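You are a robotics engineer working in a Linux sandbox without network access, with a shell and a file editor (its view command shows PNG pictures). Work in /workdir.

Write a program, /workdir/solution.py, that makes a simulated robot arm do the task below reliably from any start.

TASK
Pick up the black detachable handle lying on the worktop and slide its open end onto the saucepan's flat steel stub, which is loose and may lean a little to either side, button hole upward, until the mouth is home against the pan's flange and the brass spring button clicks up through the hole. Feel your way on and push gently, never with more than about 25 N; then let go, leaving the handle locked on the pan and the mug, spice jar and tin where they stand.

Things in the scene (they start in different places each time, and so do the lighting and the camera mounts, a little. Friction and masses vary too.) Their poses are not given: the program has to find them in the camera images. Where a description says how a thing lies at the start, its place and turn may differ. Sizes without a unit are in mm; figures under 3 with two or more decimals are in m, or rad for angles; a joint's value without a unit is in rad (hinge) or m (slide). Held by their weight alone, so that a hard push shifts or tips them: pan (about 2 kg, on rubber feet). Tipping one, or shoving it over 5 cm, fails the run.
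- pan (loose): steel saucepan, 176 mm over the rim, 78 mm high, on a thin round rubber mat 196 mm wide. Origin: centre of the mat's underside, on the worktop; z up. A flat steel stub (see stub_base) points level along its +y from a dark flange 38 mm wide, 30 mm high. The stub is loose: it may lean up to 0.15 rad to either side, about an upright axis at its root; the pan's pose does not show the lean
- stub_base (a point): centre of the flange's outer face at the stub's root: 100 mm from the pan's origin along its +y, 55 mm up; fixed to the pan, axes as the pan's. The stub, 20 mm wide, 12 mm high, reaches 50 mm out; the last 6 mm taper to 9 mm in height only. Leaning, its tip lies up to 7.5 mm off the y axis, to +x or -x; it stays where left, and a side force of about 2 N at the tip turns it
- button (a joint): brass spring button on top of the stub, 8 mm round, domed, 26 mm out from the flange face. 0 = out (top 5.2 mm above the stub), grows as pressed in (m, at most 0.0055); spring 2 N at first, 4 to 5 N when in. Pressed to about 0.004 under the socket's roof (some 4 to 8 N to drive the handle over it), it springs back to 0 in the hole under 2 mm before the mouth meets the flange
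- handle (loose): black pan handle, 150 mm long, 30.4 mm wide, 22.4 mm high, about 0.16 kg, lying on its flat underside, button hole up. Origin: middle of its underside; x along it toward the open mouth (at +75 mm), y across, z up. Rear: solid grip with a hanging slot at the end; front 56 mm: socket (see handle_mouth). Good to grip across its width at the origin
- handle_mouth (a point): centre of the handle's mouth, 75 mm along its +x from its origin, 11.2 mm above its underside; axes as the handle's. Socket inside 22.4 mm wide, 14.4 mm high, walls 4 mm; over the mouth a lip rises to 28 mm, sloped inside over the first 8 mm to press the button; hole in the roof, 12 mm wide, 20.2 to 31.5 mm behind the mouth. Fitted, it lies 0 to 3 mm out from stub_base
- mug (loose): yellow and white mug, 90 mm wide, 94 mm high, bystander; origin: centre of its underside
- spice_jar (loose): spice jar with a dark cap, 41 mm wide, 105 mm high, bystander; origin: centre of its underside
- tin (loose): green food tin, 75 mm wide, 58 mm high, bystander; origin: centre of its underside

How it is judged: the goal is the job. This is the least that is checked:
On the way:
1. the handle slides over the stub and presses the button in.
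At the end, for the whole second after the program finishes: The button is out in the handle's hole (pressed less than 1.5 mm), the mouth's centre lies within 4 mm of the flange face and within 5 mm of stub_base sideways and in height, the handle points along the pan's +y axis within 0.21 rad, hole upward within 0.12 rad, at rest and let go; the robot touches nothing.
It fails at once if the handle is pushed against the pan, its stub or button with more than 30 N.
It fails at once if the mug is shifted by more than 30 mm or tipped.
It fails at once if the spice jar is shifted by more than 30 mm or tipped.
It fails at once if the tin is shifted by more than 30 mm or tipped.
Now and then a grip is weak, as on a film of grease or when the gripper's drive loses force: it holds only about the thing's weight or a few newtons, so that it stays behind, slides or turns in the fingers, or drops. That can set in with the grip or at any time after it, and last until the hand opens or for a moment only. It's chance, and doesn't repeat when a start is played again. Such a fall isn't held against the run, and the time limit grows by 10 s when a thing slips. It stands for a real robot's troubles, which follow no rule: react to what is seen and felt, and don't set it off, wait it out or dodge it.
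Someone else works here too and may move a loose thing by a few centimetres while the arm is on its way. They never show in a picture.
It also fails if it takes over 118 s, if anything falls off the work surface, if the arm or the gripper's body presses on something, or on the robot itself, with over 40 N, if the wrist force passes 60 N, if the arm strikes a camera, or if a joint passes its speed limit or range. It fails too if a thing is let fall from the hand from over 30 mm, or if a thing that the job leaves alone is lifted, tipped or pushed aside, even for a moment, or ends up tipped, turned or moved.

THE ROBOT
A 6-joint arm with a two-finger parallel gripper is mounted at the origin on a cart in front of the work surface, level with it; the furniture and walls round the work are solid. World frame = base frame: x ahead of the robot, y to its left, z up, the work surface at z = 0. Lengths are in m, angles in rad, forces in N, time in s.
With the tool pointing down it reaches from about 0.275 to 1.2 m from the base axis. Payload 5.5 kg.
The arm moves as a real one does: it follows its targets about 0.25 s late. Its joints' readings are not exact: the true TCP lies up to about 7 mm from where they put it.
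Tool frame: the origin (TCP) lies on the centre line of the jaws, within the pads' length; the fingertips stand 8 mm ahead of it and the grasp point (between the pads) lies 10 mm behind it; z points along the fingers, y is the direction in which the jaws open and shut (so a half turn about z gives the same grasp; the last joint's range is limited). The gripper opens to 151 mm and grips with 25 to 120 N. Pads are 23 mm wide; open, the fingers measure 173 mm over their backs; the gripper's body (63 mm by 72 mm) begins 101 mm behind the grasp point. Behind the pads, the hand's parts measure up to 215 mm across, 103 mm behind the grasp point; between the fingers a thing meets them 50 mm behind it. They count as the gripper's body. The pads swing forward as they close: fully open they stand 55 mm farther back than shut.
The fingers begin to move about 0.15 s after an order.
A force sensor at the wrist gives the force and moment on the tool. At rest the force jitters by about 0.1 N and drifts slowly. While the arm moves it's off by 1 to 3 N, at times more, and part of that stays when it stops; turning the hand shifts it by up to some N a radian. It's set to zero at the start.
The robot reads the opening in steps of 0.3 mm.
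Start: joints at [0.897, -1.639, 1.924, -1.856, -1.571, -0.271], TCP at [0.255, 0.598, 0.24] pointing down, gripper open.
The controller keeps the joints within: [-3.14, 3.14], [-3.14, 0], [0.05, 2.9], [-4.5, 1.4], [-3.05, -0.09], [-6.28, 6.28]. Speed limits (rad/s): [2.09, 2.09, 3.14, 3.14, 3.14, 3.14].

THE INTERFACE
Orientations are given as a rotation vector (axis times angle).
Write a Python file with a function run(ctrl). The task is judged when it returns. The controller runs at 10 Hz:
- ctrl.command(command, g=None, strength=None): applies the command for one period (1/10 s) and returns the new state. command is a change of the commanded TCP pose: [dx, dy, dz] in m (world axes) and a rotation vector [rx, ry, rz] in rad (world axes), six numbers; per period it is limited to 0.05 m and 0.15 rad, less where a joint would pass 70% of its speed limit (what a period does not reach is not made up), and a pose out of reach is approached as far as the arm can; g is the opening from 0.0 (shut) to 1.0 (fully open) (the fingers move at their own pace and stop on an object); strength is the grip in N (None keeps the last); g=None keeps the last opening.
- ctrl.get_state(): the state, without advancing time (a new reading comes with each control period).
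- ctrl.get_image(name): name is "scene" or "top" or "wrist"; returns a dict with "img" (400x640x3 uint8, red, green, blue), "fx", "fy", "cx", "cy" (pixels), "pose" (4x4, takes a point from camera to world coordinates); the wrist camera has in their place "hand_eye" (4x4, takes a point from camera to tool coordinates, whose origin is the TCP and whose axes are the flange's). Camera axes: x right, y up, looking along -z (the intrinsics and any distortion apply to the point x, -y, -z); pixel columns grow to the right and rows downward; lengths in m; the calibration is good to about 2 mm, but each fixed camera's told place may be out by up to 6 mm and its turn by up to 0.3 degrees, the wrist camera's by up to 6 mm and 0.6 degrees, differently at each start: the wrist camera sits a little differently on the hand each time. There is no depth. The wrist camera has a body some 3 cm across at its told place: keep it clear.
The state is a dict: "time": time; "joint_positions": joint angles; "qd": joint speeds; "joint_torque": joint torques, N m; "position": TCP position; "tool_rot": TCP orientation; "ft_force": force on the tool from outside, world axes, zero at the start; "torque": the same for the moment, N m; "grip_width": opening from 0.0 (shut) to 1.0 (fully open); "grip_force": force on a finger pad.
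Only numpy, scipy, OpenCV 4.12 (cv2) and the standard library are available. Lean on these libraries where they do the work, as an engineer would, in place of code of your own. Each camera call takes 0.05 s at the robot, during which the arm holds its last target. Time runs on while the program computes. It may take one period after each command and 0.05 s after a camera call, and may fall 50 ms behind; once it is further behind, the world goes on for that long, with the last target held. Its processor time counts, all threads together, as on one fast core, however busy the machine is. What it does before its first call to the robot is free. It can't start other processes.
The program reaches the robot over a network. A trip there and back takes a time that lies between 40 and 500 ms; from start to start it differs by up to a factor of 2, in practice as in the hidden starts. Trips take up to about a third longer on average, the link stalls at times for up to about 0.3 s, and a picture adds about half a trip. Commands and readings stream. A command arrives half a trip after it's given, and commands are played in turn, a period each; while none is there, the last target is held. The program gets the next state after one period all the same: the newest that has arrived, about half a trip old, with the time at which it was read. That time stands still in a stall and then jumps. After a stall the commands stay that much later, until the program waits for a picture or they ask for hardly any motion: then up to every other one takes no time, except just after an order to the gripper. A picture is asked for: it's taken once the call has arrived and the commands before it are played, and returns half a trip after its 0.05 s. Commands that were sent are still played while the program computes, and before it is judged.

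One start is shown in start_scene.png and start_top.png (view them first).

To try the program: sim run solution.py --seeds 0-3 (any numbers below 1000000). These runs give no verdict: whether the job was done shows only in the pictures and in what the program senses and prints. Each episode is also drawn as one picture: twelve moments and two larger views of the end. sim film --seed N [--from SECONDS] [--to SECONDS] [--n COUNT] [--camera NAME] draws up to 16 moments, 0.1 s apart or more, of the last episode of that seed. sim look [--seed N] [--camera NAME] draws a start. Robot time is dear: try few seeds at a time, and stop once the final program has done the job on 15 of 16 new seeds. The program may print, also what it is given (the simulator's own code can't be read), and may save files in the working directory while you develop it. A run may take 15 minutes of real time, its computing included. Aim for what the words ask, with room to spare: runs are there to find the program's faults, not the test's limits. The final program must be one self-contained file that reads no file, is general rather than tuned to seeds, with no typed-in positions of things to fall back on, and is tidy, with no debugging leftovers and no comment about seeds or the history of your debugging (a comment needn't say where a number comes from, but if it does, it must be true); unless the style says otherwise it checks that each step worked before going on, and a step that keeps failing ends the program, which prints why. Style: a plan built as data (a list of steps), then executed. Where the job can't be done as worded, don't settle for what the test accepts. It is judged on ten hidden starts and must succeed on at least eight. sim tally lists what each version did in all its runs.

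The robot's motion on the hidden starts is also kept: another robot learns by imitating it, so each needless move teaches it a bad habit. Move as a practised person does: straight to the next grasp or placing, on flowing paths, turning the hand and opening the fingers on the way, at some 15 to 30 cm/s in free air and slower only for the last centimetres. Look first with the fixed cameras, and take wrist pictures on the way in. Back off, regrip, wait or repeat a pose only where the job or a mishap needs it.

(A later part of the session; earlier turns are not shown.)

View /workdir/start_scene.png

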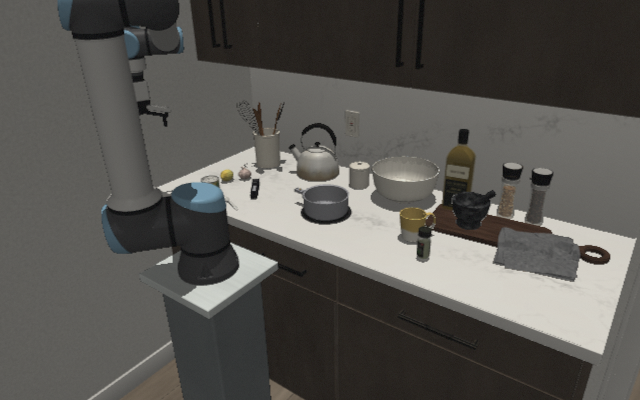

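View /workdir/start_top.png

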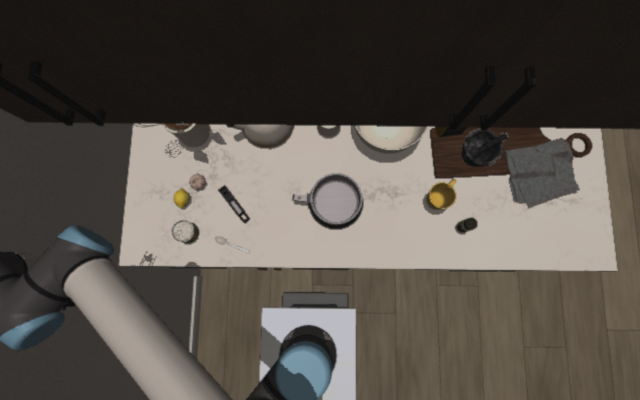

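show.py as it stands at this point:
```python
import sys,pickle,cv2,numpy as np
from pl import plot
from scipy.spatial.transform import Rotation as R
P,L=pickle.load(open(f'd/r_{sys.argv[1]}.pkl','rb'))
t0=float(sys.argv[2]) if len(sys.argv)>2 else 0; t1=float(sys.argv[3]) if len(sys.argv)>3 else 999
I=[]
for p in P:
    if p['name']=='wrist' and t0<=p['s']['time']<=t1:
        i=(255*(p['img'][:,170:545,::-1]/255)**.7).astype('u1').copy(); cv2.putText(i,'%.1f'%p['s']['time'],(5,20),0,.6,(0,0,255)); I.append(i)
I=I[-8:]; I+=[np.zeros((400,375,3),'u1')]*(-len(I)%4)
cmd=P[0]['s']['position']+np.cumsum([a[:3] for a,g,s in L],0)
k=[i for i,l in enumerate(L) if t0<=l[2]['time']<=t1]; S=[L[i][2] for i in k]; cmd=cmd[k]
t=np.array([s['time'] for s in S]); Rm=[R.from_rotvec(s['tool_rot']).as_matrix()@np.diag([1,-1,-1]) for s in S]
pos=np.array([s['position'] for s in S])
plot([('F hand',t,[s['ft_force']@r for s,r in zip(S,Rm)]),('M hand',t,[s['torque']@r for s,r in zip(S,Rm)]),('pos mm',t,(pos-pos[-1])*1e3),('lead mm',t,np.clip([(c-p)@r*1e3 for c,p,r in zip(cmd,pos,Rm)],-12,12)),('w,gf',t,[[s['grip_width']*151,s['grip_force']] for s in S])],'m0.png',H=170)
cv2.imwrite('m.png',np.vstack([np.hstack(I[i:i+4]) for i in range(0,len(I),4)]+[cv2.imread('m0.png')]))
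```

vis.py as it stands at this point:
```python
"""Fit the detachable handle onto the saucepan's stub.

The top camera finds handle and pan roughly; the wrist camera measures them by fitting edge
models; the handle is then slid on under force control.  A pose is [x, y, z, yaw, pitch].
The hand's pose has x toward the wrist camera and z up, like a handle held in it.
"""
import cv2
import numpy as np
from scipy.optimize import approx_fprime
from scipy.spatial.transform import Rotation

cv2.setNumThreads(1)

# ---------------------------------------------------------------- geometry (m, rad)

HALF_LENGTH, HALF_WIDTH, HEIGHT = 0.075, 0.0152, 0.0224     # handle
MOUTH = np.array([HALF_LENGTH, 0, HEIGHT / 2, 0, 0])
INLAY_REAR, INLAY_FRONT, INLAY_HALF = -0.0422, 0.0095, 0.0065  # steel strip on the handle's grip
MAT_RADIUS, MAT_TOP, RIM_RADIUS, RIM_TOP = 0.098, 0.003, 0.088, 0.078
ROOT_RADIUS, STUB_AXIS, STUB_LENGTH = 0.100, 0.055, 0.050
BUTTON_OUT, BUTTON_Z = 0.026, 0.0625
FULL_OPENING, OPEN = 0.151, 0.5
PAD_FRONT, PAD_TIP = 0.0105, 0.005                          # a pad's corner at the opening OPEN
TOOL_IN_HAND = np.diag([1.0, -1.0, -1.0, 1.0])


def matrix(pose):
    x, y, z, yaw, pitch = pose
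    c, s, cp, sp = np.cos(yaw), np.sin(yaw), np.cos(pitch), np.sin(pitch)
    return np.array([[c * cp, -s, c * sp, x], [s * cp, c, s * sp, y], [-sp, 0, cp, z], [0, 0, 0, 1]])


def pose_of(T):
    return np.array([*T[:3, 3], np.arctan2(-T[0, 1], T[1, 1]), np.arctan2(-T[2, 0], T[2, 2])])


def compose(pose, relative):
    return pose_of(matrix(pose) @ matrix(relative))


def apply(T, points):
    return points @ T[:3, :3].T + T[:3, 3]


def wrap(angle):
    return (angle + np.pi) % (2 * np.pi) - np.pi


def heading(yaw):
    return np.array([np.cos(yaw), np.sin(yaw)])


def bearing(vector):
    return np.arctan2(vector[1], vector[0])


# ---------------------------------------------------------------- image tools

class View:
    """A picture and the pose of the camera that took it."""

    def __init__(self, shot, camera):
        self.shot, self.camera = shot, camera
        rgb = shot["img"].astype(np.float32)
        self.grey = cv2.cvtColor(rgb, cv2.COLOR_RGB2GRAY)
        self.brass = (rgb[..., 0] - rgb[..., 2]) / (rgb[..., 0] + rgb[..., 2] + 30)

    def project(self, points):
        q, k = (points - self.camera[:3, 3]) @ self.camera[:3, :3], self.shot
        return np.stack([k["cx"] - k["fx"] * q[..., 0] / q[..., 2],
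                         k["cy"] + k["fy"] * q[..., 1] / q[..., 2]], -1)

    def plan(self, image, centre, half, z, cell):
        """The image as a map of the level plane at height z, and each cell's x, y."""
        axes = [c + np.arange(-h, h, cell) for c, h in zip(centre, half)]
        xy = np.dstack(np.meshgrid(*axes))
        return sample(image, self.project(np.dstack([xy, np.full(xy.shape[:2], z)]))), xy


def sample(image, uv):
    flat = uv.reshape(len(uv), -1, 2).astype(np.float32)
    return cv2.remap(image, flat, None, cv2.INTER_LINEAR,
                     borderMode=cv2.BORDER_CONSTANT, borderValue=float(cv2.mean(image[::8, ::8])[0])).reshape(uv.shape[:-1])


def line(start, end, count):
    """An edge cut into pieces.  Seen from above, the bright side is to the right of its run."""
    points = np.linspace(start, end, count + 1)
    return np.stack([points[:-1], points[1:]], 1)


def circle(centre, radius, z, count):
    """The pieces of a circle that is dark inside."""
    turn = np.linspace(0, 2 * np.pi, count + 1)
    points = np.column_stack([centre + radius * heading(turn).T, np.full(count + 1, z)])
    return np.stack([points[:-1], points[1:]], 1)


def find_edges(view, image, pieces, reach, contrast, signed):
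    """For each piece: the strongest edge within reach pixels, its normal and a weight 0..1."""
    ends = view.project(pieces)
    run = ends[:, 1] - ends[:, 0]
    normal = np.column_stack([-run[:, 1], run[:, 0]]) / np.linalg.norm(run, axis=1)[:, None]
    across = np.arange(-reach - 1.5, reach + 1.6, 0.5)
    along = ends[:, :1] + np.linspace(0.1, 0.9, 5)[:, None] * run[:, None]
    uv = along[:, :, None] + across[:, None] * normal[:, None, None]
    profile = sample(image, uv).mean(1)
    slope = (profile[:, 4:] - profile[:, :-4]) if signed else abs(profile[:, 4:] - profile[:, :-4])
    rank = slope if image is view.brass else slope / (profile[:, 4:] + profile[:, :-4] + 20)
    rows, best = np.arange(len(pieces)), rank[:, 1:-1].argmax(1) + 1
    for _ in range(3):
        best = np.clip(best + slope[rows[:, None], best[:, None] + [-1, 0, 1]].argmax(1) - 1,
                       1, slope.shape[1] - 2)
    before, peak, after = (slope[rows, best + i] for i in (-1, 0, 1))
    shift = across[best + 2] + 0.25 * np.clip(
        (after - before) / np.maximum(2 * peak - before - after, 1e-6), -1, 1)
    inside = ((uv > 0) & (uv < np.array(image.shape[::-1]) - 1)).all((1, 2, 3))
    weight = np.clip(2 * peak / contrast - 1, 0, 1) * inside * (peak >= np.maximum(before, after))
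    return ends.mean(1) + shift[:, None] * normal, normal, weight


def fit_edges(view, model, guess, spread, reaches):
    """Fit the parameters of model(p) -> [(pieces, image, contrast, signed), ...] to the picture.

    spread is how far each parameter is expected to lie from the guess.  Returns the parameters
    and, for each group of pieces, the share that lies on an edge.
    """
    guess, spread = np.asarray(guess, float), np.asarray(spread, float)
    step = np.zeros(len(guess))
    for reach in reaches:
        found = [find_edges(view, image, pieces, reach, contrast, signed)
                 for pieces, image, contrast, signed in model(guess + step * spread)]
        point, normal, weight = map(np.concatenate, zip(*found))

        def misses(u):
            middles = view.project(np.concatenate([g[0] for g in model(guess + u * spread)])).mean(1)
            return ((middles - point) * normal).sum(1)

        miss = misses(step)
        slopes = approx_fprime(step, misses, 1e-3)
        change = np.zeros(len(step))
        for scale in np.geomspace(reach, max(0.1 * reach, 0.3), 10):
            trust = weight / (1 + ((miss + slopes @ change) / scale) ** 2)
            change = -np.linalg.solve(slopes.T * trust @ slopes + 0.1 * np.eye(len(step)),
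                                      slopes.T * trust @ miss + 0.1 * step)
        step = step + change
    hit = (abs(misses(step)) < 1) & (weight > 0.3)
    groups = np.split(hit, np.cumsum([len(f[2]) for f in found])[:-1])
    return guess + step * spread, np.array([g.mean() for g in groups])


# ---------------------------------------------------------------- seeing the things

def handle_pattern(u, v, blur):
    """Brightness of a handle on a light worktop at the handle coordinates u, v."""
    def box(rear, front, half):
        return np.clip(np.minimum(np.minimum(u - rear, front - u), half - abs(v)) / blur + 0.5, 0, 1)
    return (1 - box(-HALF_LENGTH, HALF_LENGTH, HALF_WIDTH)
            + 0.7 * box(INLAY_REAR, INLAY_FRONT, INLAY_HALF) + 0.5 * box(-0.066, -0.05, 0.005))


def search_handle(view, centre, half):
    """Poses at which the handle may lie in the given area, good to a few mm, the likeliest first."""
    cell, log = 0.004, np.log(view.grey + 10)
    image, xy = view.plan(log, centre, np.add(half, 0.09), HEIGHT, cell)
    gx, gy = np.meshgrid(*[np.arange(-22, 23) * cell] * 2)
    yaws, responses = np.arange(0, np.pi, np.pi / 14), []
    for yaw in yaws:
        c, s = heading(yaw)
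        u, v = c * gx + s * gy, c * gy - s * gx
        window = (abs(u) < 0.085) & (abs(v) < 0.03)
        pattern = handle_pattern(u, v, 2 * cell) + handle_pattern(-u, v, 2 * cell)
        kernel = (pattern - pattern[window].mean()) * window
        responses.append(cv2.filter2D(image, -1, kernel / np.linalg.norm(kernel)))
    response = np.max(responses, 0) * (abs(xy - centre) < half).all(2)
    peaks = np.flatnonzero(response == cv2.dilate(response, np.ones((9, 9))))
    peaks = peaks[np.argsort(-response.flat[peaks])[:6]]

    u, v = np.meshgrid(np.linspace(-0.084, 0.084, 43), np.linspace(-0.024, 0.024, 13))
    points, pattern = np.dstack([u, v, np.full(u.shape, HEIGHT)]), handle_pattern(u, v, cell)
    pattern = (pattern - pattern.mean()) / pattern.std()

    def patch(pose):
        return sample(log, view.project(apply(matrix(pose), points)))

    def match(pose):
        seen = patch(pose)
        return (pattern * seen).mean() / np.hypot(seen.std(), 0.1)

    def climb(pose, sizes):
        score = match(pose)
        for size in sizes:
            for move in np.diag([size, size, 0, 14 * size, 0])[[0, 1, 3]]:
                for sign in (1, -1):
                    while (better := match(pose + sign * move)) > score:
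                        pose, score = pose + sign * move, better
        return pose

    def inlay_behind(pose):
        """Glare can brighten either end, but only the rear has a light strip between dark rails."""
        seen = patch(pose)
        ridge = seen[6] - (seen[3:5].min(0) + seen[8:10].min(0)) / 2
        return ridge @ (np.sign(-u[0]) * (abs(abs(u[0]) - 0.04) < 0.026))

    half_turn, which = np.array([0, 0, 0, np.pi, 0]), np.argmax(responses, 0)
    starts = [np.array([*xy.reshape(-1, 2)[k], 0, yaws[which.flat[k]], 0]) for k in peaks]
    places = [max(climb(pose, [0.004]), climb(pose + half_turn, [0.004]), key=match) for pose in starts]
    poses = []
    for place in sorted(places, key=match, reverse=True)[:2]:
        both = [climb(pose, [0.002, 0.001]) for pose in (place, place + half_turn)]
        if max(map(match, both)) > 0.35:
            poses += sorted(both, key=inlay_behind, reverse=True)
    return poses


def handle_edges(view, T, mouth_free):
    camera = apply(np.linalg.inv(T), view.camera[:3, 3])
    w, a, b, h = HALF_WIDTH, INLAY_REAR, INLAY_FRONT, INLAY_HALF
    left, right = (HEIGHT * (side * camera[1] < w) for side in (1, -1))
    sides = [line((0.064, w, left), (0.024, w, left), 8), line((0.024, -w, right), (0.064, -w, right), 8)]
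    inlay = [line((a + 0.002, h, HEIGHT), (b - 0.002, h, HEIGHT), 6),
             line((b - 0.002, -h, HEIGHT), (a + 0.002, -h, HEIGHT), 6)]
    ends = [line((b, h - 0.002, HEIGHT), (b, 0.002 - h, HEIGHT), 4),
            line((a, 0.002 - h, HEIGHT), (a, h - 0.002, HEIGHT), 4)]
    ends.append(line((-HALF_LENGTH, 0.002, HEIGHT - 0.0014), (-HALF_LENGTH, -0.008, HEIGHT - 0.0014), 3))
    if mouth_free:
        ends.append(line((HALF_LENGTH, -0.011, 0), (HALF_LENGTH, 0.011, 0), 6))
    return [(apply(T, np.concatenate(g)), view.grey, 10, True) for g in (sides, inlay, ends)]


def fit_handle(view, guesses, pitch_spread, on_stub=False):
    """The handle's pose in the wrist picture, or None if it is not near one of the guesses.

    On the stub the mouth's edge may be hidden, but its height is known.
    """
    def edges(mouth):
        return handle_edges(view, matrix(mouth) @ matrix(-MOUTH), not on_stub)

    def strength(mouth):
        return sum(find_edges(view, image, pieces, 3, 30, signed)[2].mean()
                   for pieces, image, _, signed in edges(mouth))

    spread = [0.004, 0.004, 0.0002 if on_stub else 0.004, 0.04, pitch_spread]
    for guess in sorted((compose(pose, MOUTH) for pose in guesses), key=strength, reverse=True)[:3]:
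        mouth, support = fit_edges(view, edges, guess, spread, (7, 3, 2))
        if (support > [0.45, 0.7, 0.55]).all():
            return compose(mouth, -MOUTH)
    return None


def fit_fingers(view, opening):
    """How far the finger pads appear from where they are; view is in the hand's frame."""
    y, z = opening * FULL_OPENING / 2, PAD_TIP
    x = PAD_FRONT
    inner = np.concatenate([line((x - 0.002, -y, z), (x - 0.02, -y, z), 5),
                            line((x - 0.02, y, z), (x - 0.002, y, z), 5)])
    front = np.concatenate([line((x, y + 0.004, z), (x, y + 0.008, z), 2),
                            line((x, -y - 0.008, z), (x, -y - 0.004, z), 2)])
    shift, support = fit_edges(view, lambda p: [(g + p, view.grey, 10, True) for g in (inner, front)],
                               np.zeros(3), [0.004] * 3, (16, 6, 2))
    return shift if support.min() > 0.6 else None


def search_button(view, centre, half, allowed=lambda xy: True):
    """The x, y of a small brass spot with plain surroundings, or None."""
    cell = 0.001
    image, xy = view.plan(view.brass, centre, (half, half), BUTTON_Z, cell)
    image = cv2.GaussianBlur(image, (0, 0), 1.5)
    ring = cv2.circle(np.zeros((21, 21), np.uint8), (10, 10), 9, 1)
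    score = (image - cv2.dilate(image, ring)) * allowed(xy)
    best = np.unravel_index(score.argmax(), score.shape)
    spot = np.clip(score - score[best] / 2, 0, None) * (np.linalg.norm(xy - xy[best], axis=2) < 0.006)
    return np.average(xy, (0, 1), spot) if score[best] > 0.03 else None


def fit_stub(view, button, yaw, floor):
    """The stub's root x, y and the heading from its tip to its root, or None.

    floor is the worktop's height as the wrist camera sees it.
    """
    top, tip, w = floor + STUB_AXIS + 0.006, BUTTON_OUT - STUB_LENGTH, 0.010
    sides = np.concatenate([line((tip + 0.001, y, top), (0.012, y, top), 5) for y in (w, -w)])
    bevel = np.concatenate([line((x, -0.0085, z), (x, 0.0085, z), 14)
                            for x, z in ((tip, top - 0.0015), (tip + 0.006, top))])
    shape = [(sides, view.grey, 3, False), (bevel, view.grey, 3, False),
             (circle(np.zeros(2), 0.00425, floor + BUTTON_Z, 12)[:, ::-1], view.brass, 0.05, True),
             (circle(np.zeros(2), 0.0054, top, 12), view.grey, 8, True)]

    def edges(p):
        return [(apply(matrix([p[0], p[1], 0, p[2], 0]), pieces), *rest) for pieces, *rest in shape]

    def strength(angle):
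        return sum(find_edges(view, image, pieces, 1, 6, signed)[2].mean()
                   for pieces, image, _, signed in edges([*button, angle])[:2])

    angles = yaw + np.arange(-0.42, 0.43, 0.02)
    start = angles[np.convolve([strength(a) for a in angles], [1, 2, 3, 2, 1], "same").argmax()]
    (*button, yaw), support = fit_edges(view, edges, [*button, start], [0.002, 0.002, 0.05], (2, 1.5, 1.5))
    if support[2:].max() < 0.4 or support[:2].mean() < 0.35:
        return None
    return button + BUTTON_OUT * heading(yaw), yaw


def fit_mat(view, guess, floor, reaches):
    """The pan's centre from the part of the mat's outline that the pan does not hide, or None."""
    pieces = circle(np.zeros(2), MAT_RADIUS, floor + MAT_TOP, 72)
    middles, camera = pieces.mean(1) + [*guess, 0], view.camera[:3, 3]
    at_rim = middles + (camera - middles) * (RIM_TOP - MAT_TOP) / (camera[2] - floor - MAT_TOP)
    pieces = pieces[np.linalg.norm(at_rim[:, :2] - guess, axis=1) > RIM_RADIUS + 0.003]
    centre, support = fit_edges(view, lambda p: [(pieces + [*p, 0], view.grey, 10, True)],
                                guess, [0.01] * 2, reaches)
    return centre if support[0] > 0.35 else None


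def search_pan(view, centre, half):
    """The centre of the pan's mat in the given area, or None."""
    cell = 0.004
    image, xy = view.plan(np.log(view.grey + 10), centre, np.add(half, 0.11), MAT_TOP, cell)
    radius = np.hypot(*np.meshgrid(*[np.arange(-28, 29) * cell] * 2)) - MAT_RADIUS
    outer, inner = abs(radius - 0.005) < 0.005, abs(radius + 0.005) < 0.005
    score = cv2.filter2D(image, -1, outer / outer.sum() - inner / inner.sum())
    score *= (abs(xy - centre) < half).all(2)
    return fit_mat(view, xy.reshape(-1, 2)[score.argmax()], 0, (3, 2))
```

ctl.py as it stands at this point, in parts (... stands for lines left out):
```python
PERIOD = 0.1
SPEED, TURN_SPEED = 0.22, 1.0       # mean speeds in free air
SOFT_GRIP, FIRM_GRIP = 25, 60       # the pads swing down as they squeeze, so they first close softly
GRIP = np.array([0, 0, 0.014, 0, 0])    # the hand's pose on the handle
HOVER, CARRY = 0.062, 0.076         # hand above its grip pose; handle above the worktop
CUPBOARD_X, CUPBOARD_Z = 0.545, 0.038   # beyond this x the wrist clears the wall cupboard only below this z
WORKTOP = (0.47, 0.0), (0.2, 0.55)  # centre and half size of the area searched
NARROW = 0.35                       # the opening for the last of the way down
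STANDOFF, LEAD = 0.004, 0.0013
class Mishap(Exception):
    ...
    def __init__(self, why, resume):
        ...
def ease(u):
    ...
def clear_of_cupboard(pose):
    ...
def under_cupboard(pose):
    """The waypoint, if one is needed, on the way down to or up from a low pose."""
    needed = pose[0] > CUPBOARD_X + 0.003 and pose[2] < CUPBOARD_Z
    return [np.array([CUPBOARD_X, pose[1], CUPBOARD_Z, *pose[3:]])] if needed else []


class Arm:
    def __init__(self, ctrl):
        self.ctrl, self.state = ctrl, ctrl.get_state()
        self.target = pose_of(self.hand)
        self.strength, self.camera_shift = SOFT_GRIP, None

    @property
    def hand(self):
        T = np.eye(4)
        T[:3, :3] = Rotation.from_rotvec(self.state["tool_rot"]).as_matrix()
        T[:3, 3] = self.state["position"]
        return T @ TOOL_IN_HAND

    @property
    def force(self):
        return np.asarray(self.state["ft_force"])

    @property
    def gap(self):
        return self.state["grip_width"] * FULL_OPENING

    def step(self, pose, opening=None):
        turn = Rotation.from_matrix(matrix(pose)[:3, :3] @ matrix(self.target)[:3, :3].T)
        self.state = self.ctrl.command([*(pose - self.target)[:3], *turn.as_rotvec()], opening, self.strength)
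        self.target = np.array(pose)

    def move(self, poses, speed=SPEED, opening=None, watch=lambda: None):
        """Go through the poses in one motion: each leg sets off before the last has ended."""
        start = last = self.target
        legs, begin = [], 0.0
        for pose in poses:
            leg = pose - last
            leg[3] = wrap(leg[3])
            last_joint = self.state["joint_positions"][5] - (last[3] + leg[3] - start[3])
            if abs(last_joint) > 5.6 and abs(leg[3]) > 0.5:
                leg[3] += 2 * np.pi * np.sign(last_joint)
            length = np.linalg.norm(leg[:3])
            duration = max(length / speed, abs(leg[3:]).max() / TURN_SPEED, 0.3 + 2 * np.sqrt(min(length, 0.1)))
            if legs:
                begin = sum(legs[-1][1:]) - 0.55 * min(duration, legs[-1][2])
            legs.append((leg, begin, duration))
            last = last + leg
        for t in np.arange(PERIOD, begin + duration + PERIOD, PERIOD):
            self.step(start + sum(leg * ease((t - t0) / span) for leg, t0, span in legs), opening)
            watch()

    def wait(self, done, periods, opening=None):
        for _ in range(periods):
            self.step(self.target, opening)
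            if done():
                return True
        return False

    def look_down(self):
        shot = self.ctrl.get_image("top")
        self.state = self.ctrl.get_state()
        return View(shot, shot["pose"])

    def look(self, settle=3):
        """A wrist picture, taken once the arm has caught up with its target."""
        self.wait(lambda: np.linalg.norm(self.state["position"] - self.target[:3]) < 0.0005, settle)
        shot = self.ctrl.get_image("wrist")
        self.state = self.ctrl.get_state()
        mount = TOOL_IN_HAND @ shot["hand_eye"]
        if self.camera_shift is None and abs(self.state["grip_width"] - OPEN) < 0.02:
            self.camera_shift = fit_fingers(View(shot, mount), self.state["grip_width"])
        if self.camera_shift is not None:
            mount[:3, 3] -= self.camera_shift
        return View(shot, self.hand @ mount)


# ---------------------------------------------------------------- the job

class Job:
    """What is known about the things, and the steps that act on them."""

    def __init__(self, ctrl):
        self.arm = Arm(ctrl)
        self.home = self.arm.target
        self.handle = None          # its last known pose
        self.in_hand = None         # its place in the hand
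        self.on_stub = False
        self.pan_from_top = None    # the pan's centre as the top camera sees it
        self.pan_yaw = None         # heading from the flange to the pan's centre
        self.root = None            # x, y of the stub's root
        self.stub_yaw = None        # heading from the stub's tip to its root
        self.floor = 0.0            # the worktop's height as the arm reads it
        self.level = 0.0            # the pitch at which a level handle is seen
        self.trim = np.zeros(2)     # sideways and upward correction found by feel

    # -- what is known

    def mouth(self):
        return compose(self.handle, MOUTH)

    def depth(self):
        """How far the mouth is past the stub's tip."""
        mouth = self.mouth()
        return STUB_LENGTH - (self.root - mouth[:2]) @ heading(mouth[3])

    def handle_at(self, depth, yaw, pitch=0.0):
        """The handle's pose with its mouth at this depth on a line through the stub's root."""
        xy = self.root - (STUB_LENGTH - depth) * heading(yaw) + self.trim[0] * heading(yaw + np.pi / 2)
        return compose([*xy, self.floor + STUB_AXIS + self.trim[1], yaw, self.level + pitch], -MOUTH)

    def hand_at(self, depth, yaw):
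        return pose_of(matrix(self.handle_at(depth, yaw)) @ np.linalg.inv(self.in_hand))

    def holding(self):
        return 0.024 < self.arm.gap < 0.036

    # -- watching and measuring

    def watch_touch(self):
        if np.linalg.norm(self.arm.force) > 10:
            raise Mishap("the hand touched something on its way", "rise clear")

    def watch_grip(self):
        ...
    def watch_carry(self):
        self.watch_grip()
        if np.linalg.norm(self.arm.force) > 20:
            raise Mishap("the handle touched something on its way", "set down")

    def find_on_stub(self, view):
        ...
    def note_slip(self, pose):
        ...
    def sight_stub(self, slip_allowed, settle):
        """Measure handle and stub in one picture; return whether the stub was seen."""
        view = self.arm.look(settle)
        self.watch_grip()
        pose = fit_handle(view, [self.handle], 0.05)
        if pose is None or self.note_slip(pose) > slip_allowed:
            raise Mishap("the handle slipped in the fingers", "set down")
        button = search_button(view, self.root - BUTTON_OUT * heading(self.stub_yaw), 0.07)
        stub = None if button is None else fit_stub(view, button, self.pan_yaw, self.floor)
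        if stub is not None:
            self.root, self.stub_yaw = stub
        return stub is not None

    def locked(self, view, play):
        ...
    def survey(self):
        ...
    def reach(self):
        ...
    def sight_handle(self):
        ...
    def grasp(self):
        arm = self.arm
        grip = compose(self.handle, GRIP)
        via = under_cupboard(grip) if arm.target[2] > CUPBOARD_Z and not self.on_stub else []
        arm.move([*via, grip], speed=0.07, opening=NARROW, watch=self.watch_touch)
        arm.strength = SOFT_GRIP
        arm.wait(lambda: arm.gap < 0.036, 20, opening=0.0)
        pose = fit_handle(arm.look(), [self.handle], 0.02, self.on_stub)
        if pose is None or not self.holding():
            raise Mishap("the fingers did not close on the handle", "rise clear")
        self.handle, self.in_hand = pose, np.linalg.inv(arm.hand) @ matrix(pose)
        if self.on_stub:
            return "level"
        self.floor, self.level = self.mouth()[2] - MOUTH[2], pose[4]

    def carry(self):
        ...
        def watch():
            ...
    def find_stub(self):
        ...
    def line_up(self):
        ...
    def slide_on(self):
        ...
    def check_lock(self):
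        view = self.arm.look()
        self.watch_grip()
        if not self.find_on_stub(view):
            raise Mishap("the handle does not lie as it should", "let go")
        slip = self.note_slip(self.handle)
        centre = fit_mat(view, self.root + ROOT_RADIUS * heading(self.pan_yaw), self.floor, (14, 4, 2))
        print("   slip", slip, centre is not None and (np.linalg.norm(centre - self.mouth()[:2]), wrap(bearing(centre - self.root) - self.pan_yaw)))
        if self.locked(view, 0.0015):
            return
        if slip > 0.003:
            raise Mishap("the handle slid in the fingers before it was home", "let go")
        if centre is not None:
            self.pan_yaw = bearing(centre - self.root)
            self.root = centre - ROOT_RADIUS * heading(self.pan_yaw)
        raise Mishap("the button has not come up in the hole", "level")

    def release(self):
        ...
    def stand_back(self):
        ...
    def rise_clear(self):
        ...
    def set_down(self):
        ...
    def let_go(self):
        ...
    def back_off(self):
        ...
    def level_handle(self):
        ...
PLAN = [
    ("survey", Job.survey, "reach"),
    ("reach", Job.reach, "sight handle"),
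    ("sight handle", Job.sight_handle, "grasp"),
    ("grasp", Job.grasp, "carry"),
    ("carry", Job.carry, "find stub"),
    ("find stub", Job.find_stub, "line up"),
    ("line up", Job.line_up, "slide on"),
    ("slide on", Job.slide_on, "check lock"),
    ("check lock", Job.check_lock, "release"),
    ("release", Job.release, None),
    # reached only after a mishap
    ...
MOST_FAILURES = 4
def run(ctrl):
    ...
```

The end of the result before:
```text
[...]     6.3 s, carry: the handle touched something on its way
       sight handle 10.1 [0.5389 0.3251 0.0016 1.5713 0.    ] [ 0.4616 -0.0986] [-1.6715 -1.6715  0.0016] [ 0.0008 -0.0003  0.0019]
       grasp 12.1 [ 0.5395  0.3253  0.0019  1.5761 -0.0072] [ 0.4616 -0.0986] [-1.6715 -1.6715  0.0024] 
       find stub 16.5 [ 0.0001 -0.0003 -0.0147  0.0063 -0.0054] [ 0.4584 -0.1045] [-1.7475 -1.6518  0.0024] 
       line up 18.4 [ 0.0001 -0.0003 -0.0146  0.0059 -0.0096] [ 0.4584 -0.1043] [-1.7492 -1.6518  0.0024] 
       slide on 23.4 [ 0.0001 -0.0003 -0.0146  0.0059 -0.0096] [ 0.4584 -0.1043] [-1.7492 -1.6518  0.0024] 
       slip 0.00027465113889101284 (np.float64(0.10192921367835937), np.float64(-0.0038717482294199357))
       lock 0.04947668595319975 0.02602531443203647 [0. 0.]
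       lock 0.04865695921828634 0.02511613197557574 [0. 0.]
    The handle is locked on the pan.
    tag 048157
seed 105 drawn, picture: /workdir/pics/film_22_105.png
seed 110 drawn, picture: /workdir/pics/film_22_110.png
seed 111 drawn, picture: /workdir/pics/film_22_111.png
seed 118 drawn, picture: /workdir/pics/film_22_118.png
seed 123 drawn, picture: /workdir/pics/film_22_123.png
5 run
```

```bash
cd /workdir; python3 show.py 202601 0 12.5; cp m.png m1.png; python3 show.py 571360 0 15; cp m.png m2.png
```

View /workdir/m1.png

View /workdir/m2.png

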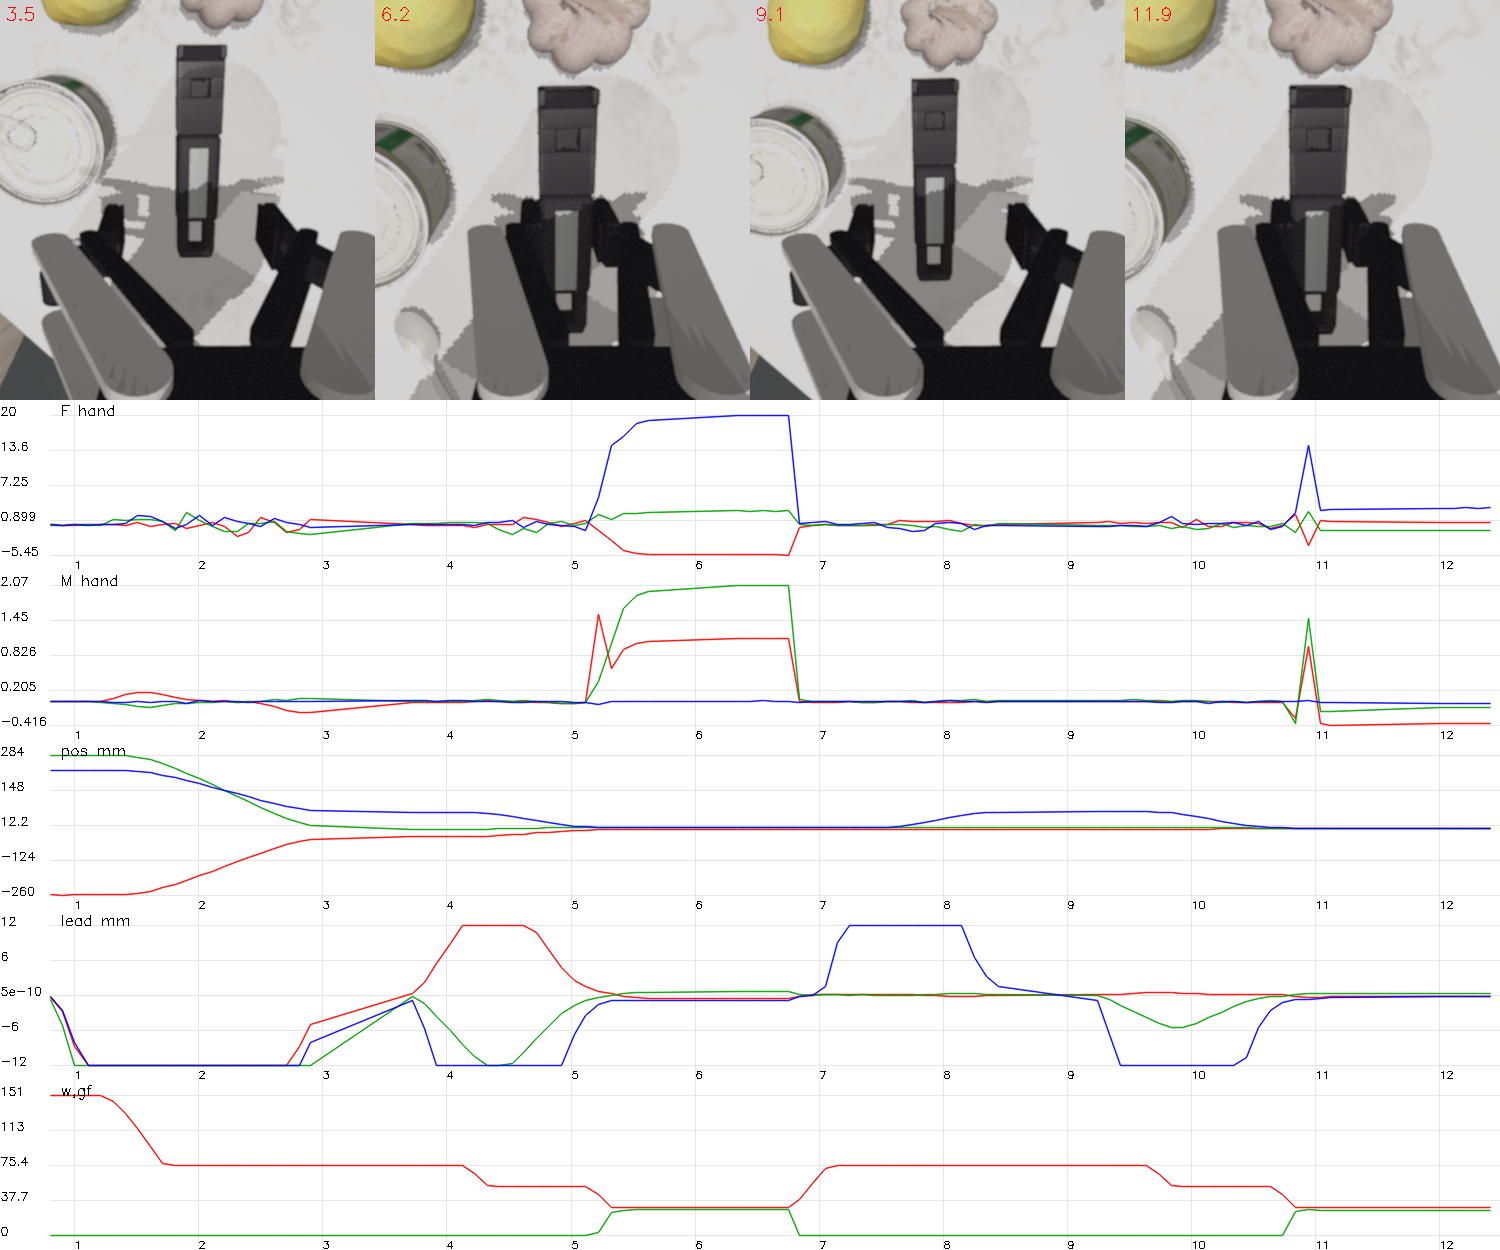

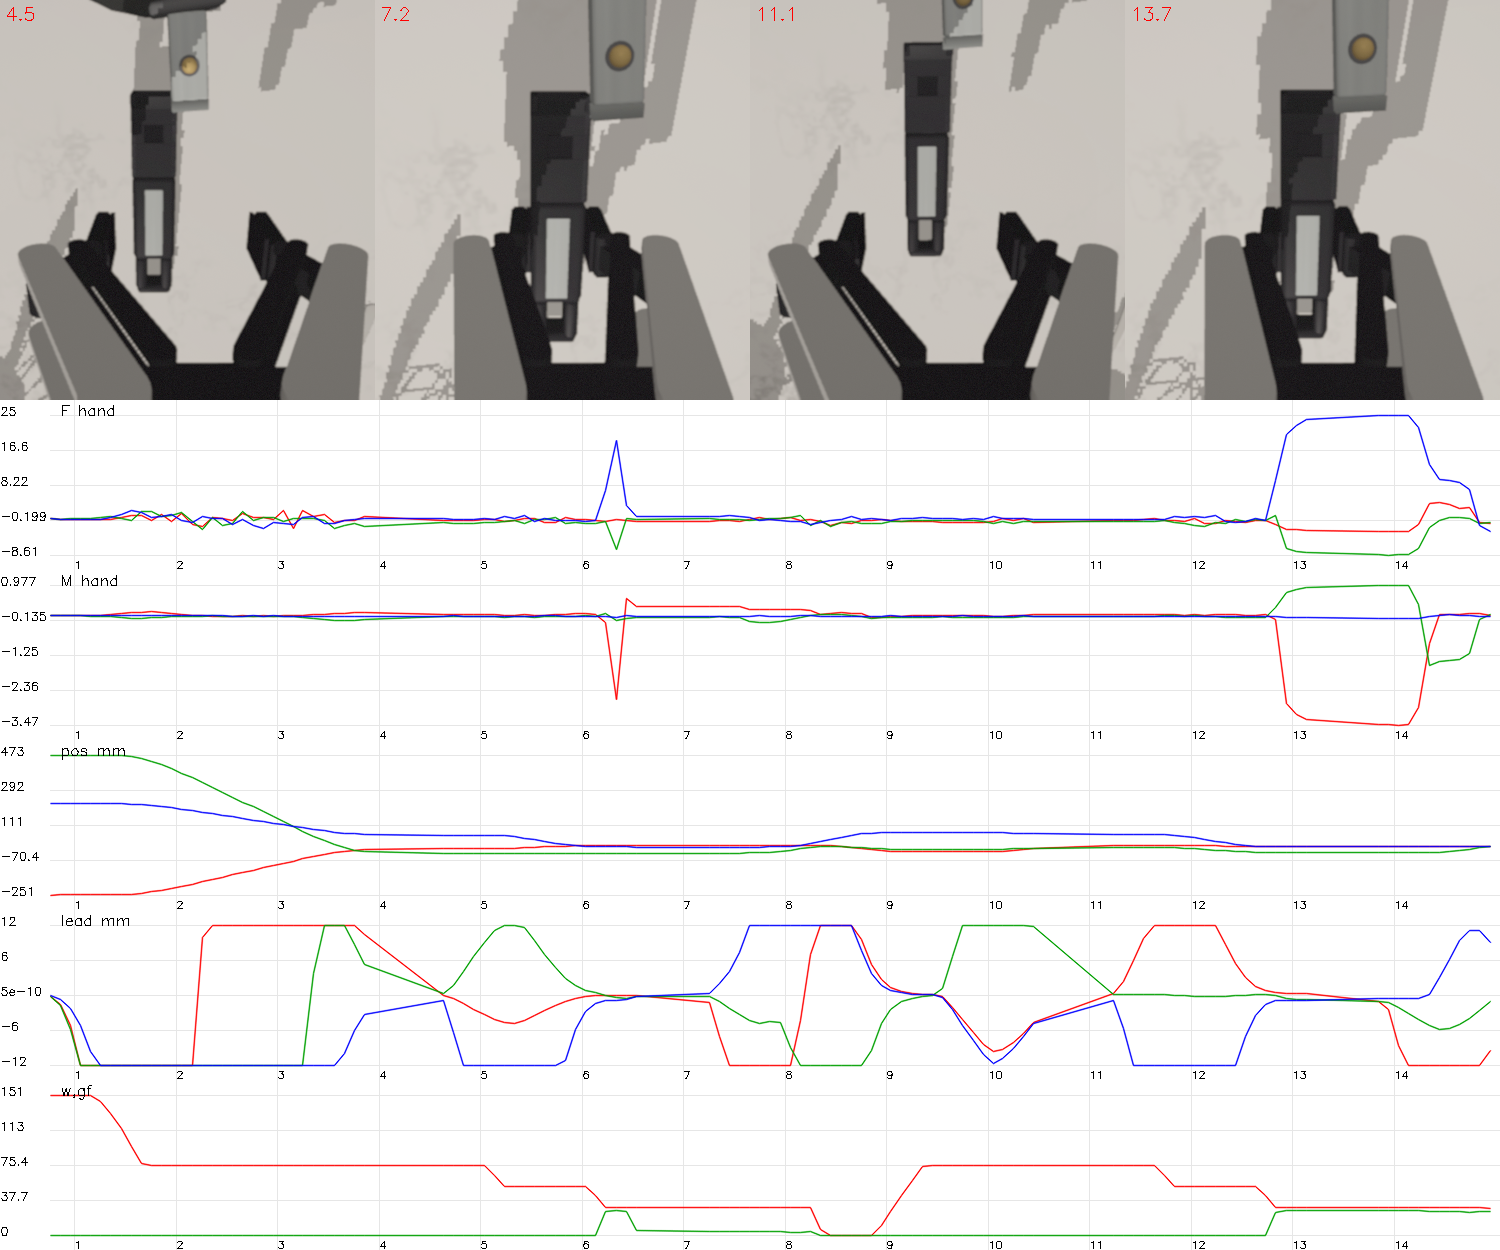

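```bash
cd /workdir; python3 - <<'E'
s=open('vis.py').read()
s=s.replace("HEIGHT - 0.0014","HEIGHT - 0.002")
s=s.replace('''def fit_edges(view''','''def edge_strength(view, groups, reach, contrast):
    """How much of a model has an edge of this contrast within reach pixels."""
    return sum(find_edges(view, image, pieces, reach, contrast, signed)[2].mean()
               for pieces, image, _, signed in groups)


def fit_edges(view''')
s=s.replace('''    def strength(mouth):
        return sum(find_edges(view, image, pieces, 3, 30, signed)[2].mean()
                   for pieces, image, _, signed in edges(mouth))

''','').replace('''    for guess in sorted((compose(pose, MOUTH) for pose in guesses), key=strength, reverse=True)[:3]:
''','''    mouths = [compose(pose, MOUTH) for pose in guesses]
    for guess in sorted(mouths, key=lambda mouth: -edge_strength(view, edges(mouth), 3, 30))[:3]:
''')
s=s.replace('''    def strength(angle):
        return sum(find_edges(view, image, pieces, 1, 6, signed)[2].mean()
                   for pieces, image, _, signed in edges([*button, angle])[:2])

''','').replace('''    start = angles[np.convolve([strength(a) for a in angles], [1''','''    strengths = [edge_strength(view, edges([*button, angle])[:2], 1, 6) for angle in angles]
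    start = angles[np.convolve(strengths, [1''')
a=s.index("    shift, support = fit_edges(view, lambda p: [(g + p"); b=s.index("def search_button")
s=s[:a]+'''
    def edges(shift):
        return [(pieces + shift, view.grey, 10, True) for pieces in (inner, front)]

    steps = np.linspace(-0.0135, 0.0135, 10)
    guesses = [np.array([dx, dy, 0]) for dx in steps for dy in steps]
    for guess in sorted(guesses, key=lambda shift: -edge_strength(view, edges(shift), 4, 40))[:3]:
        shift, support = fit_edges(view, edges, guess, [0.004] * 3, (7, 3, 2))
        if support.min() > 0.7:
            return shift
    return np.zeros(3)


'''+s[b:]
open('vis.py','w').write(s)
s=open('ctl.py').read()
s=s.replace('''        if self.camera_shift is None and abs(self.state["grip_width"] - OPEN) < 0.02:
            self.camera_shift = fit_fingers(View(shot, mount), self.state["grip_width"])
        if self.camera_shift is not None:
            mount[:3, 3] -= self.camera_shift
''','''        if self.camera_shift is None:
            self.camera_shift = fit_fingers(View(shot, mount), self.state["grip_width"])
        mount[:3, 3] -= self.camera_shift
''')
s=s.replace('''        self.wait(lambda: np.linalg.norm(self.state["position"] - self.target[:3]) < 0.0005, settle)
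''','''        self.settle(periods)
''').replace("def look(self, settle=3):","def look(self, periods=3):").replace('''    def look_down''','''    def settle(self, periods):
        self.wait(lambda: np.linalg.norm(self.state["position"] - self.target[:3]) < 0.0005, periods)

    def look_down''')
s=s.replace('''        arm.strength = SOFT_GRIP
        arm.wait(lambda: arm.gap < 0.036, 20, opening=0.0)
        pose = fit_handle(arm.look(), [self.handle], 0.02, self.on_stub)
        if pose is None or not self.holding():
            raise Mishap("the fingers did not close on the handle", "rise clear")
''','''        arm.strength = SOFT_GRIP
        arm.settle(3)
        arm.wait(lambda: arm.gap < 0.036, 20, opening=0.0)
        guesses = [compose(self.handle, [0, aside, 0, 0, 0]) for aside in np.linspace(-0.009, 0.009, 7)]
        pose = fit_handle(arm.look(periods=1), guesses, 0.02, self.on_stub)
        if pose is None or not self.holding():
            raise Mishap("the fingers did not close on the handle", "rise clear")
        if self.grip_is_weak():
            raise Mishap("the grip is weak", "let go")
''')
s=s.replace('''    # -- watching and measuring
''','''    def grip_is_weak(self):
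        return self.arm.state["grip_force"] < 0.5 * self.arm.strength

    # -- watching and measuring
''')
s=s.replace('''            raise Mishap("the handle slipped in the fingers", "set down")
''','''            raise Mishap("the handle slipped in the fingers", "set down")
        if self.grip_is_weak():
            raise Mishap("the grip has gone weak", "set down")
''')
s=s.replace("if np.linalg.norm(self.arm.force) > 20:","if self.handle[2] > self.floor + 0.003 and np.linalg.norm(self.arm.force) > 12:")
s=s.replace("        if slip > 0.003:","        if slip > 0.003 or self.grip_is_weak():")
open('ctl.py','w').write(s)
E
python3 - <<'E'
import sys; sys.path.insert(0,'/workdir')
from vis import *
import pickle,glob,time
np.set_printoptions(precision=1,suppress=True);A=[]
for f in sorted(glob.glob('/workdir/d/r_*')):
  P,L=pickle.load(open(f,'rb')); W=[p for p in P if p['name']=='wrist' and abs(p['s']['grip_width']-.5)<.02];t=time.time()
  o=[fit_fingers(View(p,TOOL_IN_HAND@p['hand_eye']),p['s']['grip_width'])*1e3 for p in W[:3]];print(f[-10:],*o,round((time.time()-t)/len(o),2));A.append(o[0])
print(np.mean(A,0))
E
cat vis.py ctl.py wrap.py > dev.py; sim run dev.py --seeds 105,110,118
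```

```text
048157.pkl [ 0.8 -0.3  1.9] [ 0.7 -0.2  2. ] [ 0.7 -0.2  2. ] 0.07
137265.pkl [ 1.1  1.  -1.9] [ 1.1  0.9 -2.1] [ 1.1  0.9 -1.6] 0.08
169126.pkl [-3.3 -2.3 -0.3] [-3.3 -2.3 -0.2] 0.1
202601.pkl [ 2.4 -6.1  0.4] [ 2.5 -6.1  0.5] [ 2.4 -6.1  0.3] 0.07
240186.pkl [ 1.2 -0.9  1.7] [ 1.2 -0.9  1.7] [ 1.4 -0.7  2.3] 0.07
266247.pkl [ 5.2 -2.6 -2.5] [ 5.1 -2.6 -2.9] 0.07
274763.pkl [-0.3  0.6  1.8] [-0.4  0.6  1.7] 0.09
295805.pkl [ 1.7 -1.  -5.1] [ 1.8 -1.  -5.1] 0.09
306470.pkl [0. 0. 0.] [-0.5 -2.  -0.7] [-0.4 -2.1 -0.6] 0.06
338735.pkl [ 1.  -2.5  4.3] [ 1.  -2.5  4.2] 0.07
462728.pkl [-1.5  3.2  0.3] [-1.7  3.1 -0.3] 0.1
539693.pkl [0.4 0.4 1.1] [0.5 0.4 1.2] 0.11
571360.pkl [-1.6 -1.   3.2] [-1.6 -1.   3.2] [-1.4 -0.9  3.3] 0.11
886655.pkl [-2.4 -2.2  1.2] [-2.1 -2.1  2. ] 0.1
[ 0.3 -1.   0.4]
seed 105: ran (21.95 s, 0.25 s of it while the program computed)
  peaks (forces smoothed over 0.04 s; joint_speed as a share of its limit): {'wrist_N': 10.74, 'joint_speed': 0.34}; upsets: ['handle was moved 29 mm at 2.2 s']
  printed:
       sight handle 3.4 [0.5021 0.3196 0.0015 0.8936 0.    ] [ 0.4711 -0.1255] [-1.5448 -1.5448  0.0015] [ 0.0024 -0.0061  0.0004]
       grasp 6.2 [ 0.5025  0.3188  0.0014  0.9034 -0.0012] [ 0.4711 -0.1255] [-1.5448 -1.5448  0.0015] 
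       find stub 10.1 [-0.0004 -0.0005 -0.0146  0.011  -0.0045] [ 0.4683 -0.1343] [-1.5779 -1.5363  0.0015] 
       line up 12.0 [-0.0002 -0.0005 -0.0144  0.0115 -0.0078] [ 0.4686 -0.1339] [-1.5796 -1.5363  0.0015] 
       slide on 17.3 [-0.0002 -0.0005 -0.0144  0.0115 -0.0078] [ 0.4686 -0.1339] [-1.5796 -1.5363  0.0015] 
       slip 0.0006449023351459785 (np.float64(0.10204435568763241), np.float64(0.0024882869302915722))
       lock 0.0492229332198819 0.025729129260254186 [0. 0.]
       lock 0.04813249117229246 0.024813716962651257 [0. 0.]
    The handle is locked on the pan.
    tag 202601
seed 110: ran (21.1 s, 0.23 s of it while the program computed)
  peaks (forces smoothed over 0.04 s; joint_speed as a share of its limit): {'wrist_N': 11.17, 'joint_speed': 0.28}
  printed:
       sight handle 4.4 [ 0.5106  0.0907  0.0001 -1.6989  0.    ] [ 0.4678 -0.0274] [-1.5549 -1.5549  0.0001] [-0.0016 -0.001   0.0032]
       grasp 7.2 [ 0.5105  0.0916  0.001  -1.6953 -0.004 ] [ 0.4678 -0.0274] [-1.5549 -1.5549  0.0013] 
       find stub 9.6 [-0.001  -0.0005 -0.014   0.0037 -0.0035] [ 0.4779 -0.0254] [-1.6174 -1.5388  0.0013] 
       line up 11.4 [-0.0009 -0.0005 -0.014   0.0038 -0.0044] [ 0.4782 -0.0249] [-1.63   -1.5388  0.0013] 
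       slide on 16.5 [-0.0009 -0.0005 -0.014   0.0038 -0.0044] [ 0.4782 -0.0249] [-1.63   -1.5388  0.0013] 
       slip 0.000390706799884767 (np.float64(0.10195246424923061), np.float64(-0.005929143033603701))
       lock 0.04940392863876954 0.025933484457632442 [0. 0.]
       lock 0.048297119319959475 0.025082898161413538 [0. 0.]
    The handle is locked on the pan.
    tag 571360
seed 118: ran (19.82 s, 0.29 s of it while the program computed)
  peaks (forces smoothed over 0.04 s; joint_speed as a share of its limit): {'wrist_N': 8.41, 'joint_speed': 0.45}; upsets: ['handle was moved 15 mm at 2.4 s']
  printed:
       sight handle 3.7 [ 0.4521  0.1547 -0.0008 -0.3918  0.    ] [0.5088 0.0244] [-1.6358 -1.6358 -0.0008] [ 0.0011  0.001  -0.0019]
       grasp 6.3 [ 0.4524  0.1542  0.0009 -0.3943  0.0014] [0.5088 0.0244] [-1.6358 -1.6358  0.0008] 
       find stub 8.8 [ 0.0002 -0.0004 -0.0131 -0.0029  0.0015] [0.5129 0.025 ] [-1.6588 -1.6298  0.0008] 
       line up 10.4 [ 0.0002 -0.0004 -0.0131 -0.0029  0.0016] [0.5135 0.0246] [-1.6567 -1.6298  0.0008] 
       slide on 15.5 [ 0.0002 -0.0004 -0.0131 -0.0029  0.0016] [0.5135 0.0246] [-1.6567 -1.6298  0.0008] 
       slip 0.00039235592804713057 (np.float64(0.10120998961808933), np.float64(-0.01532380721457205))
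       lock 0.0496266953366602 0.025708639401210234 [0. 0.]
       lock 0.0480685235376199 0.02450612879448209 [0. 0.]
    The handle is locked on the pan.
    tag 137265
seed 105 drawn, picture: /workdir/pics/film_25_105.png
seed 110 drawn, picture: /workdir/pics/film_25_110.png
seed 118 drawn, picture: /workdir/pics/film_25_118.png
3 run
```

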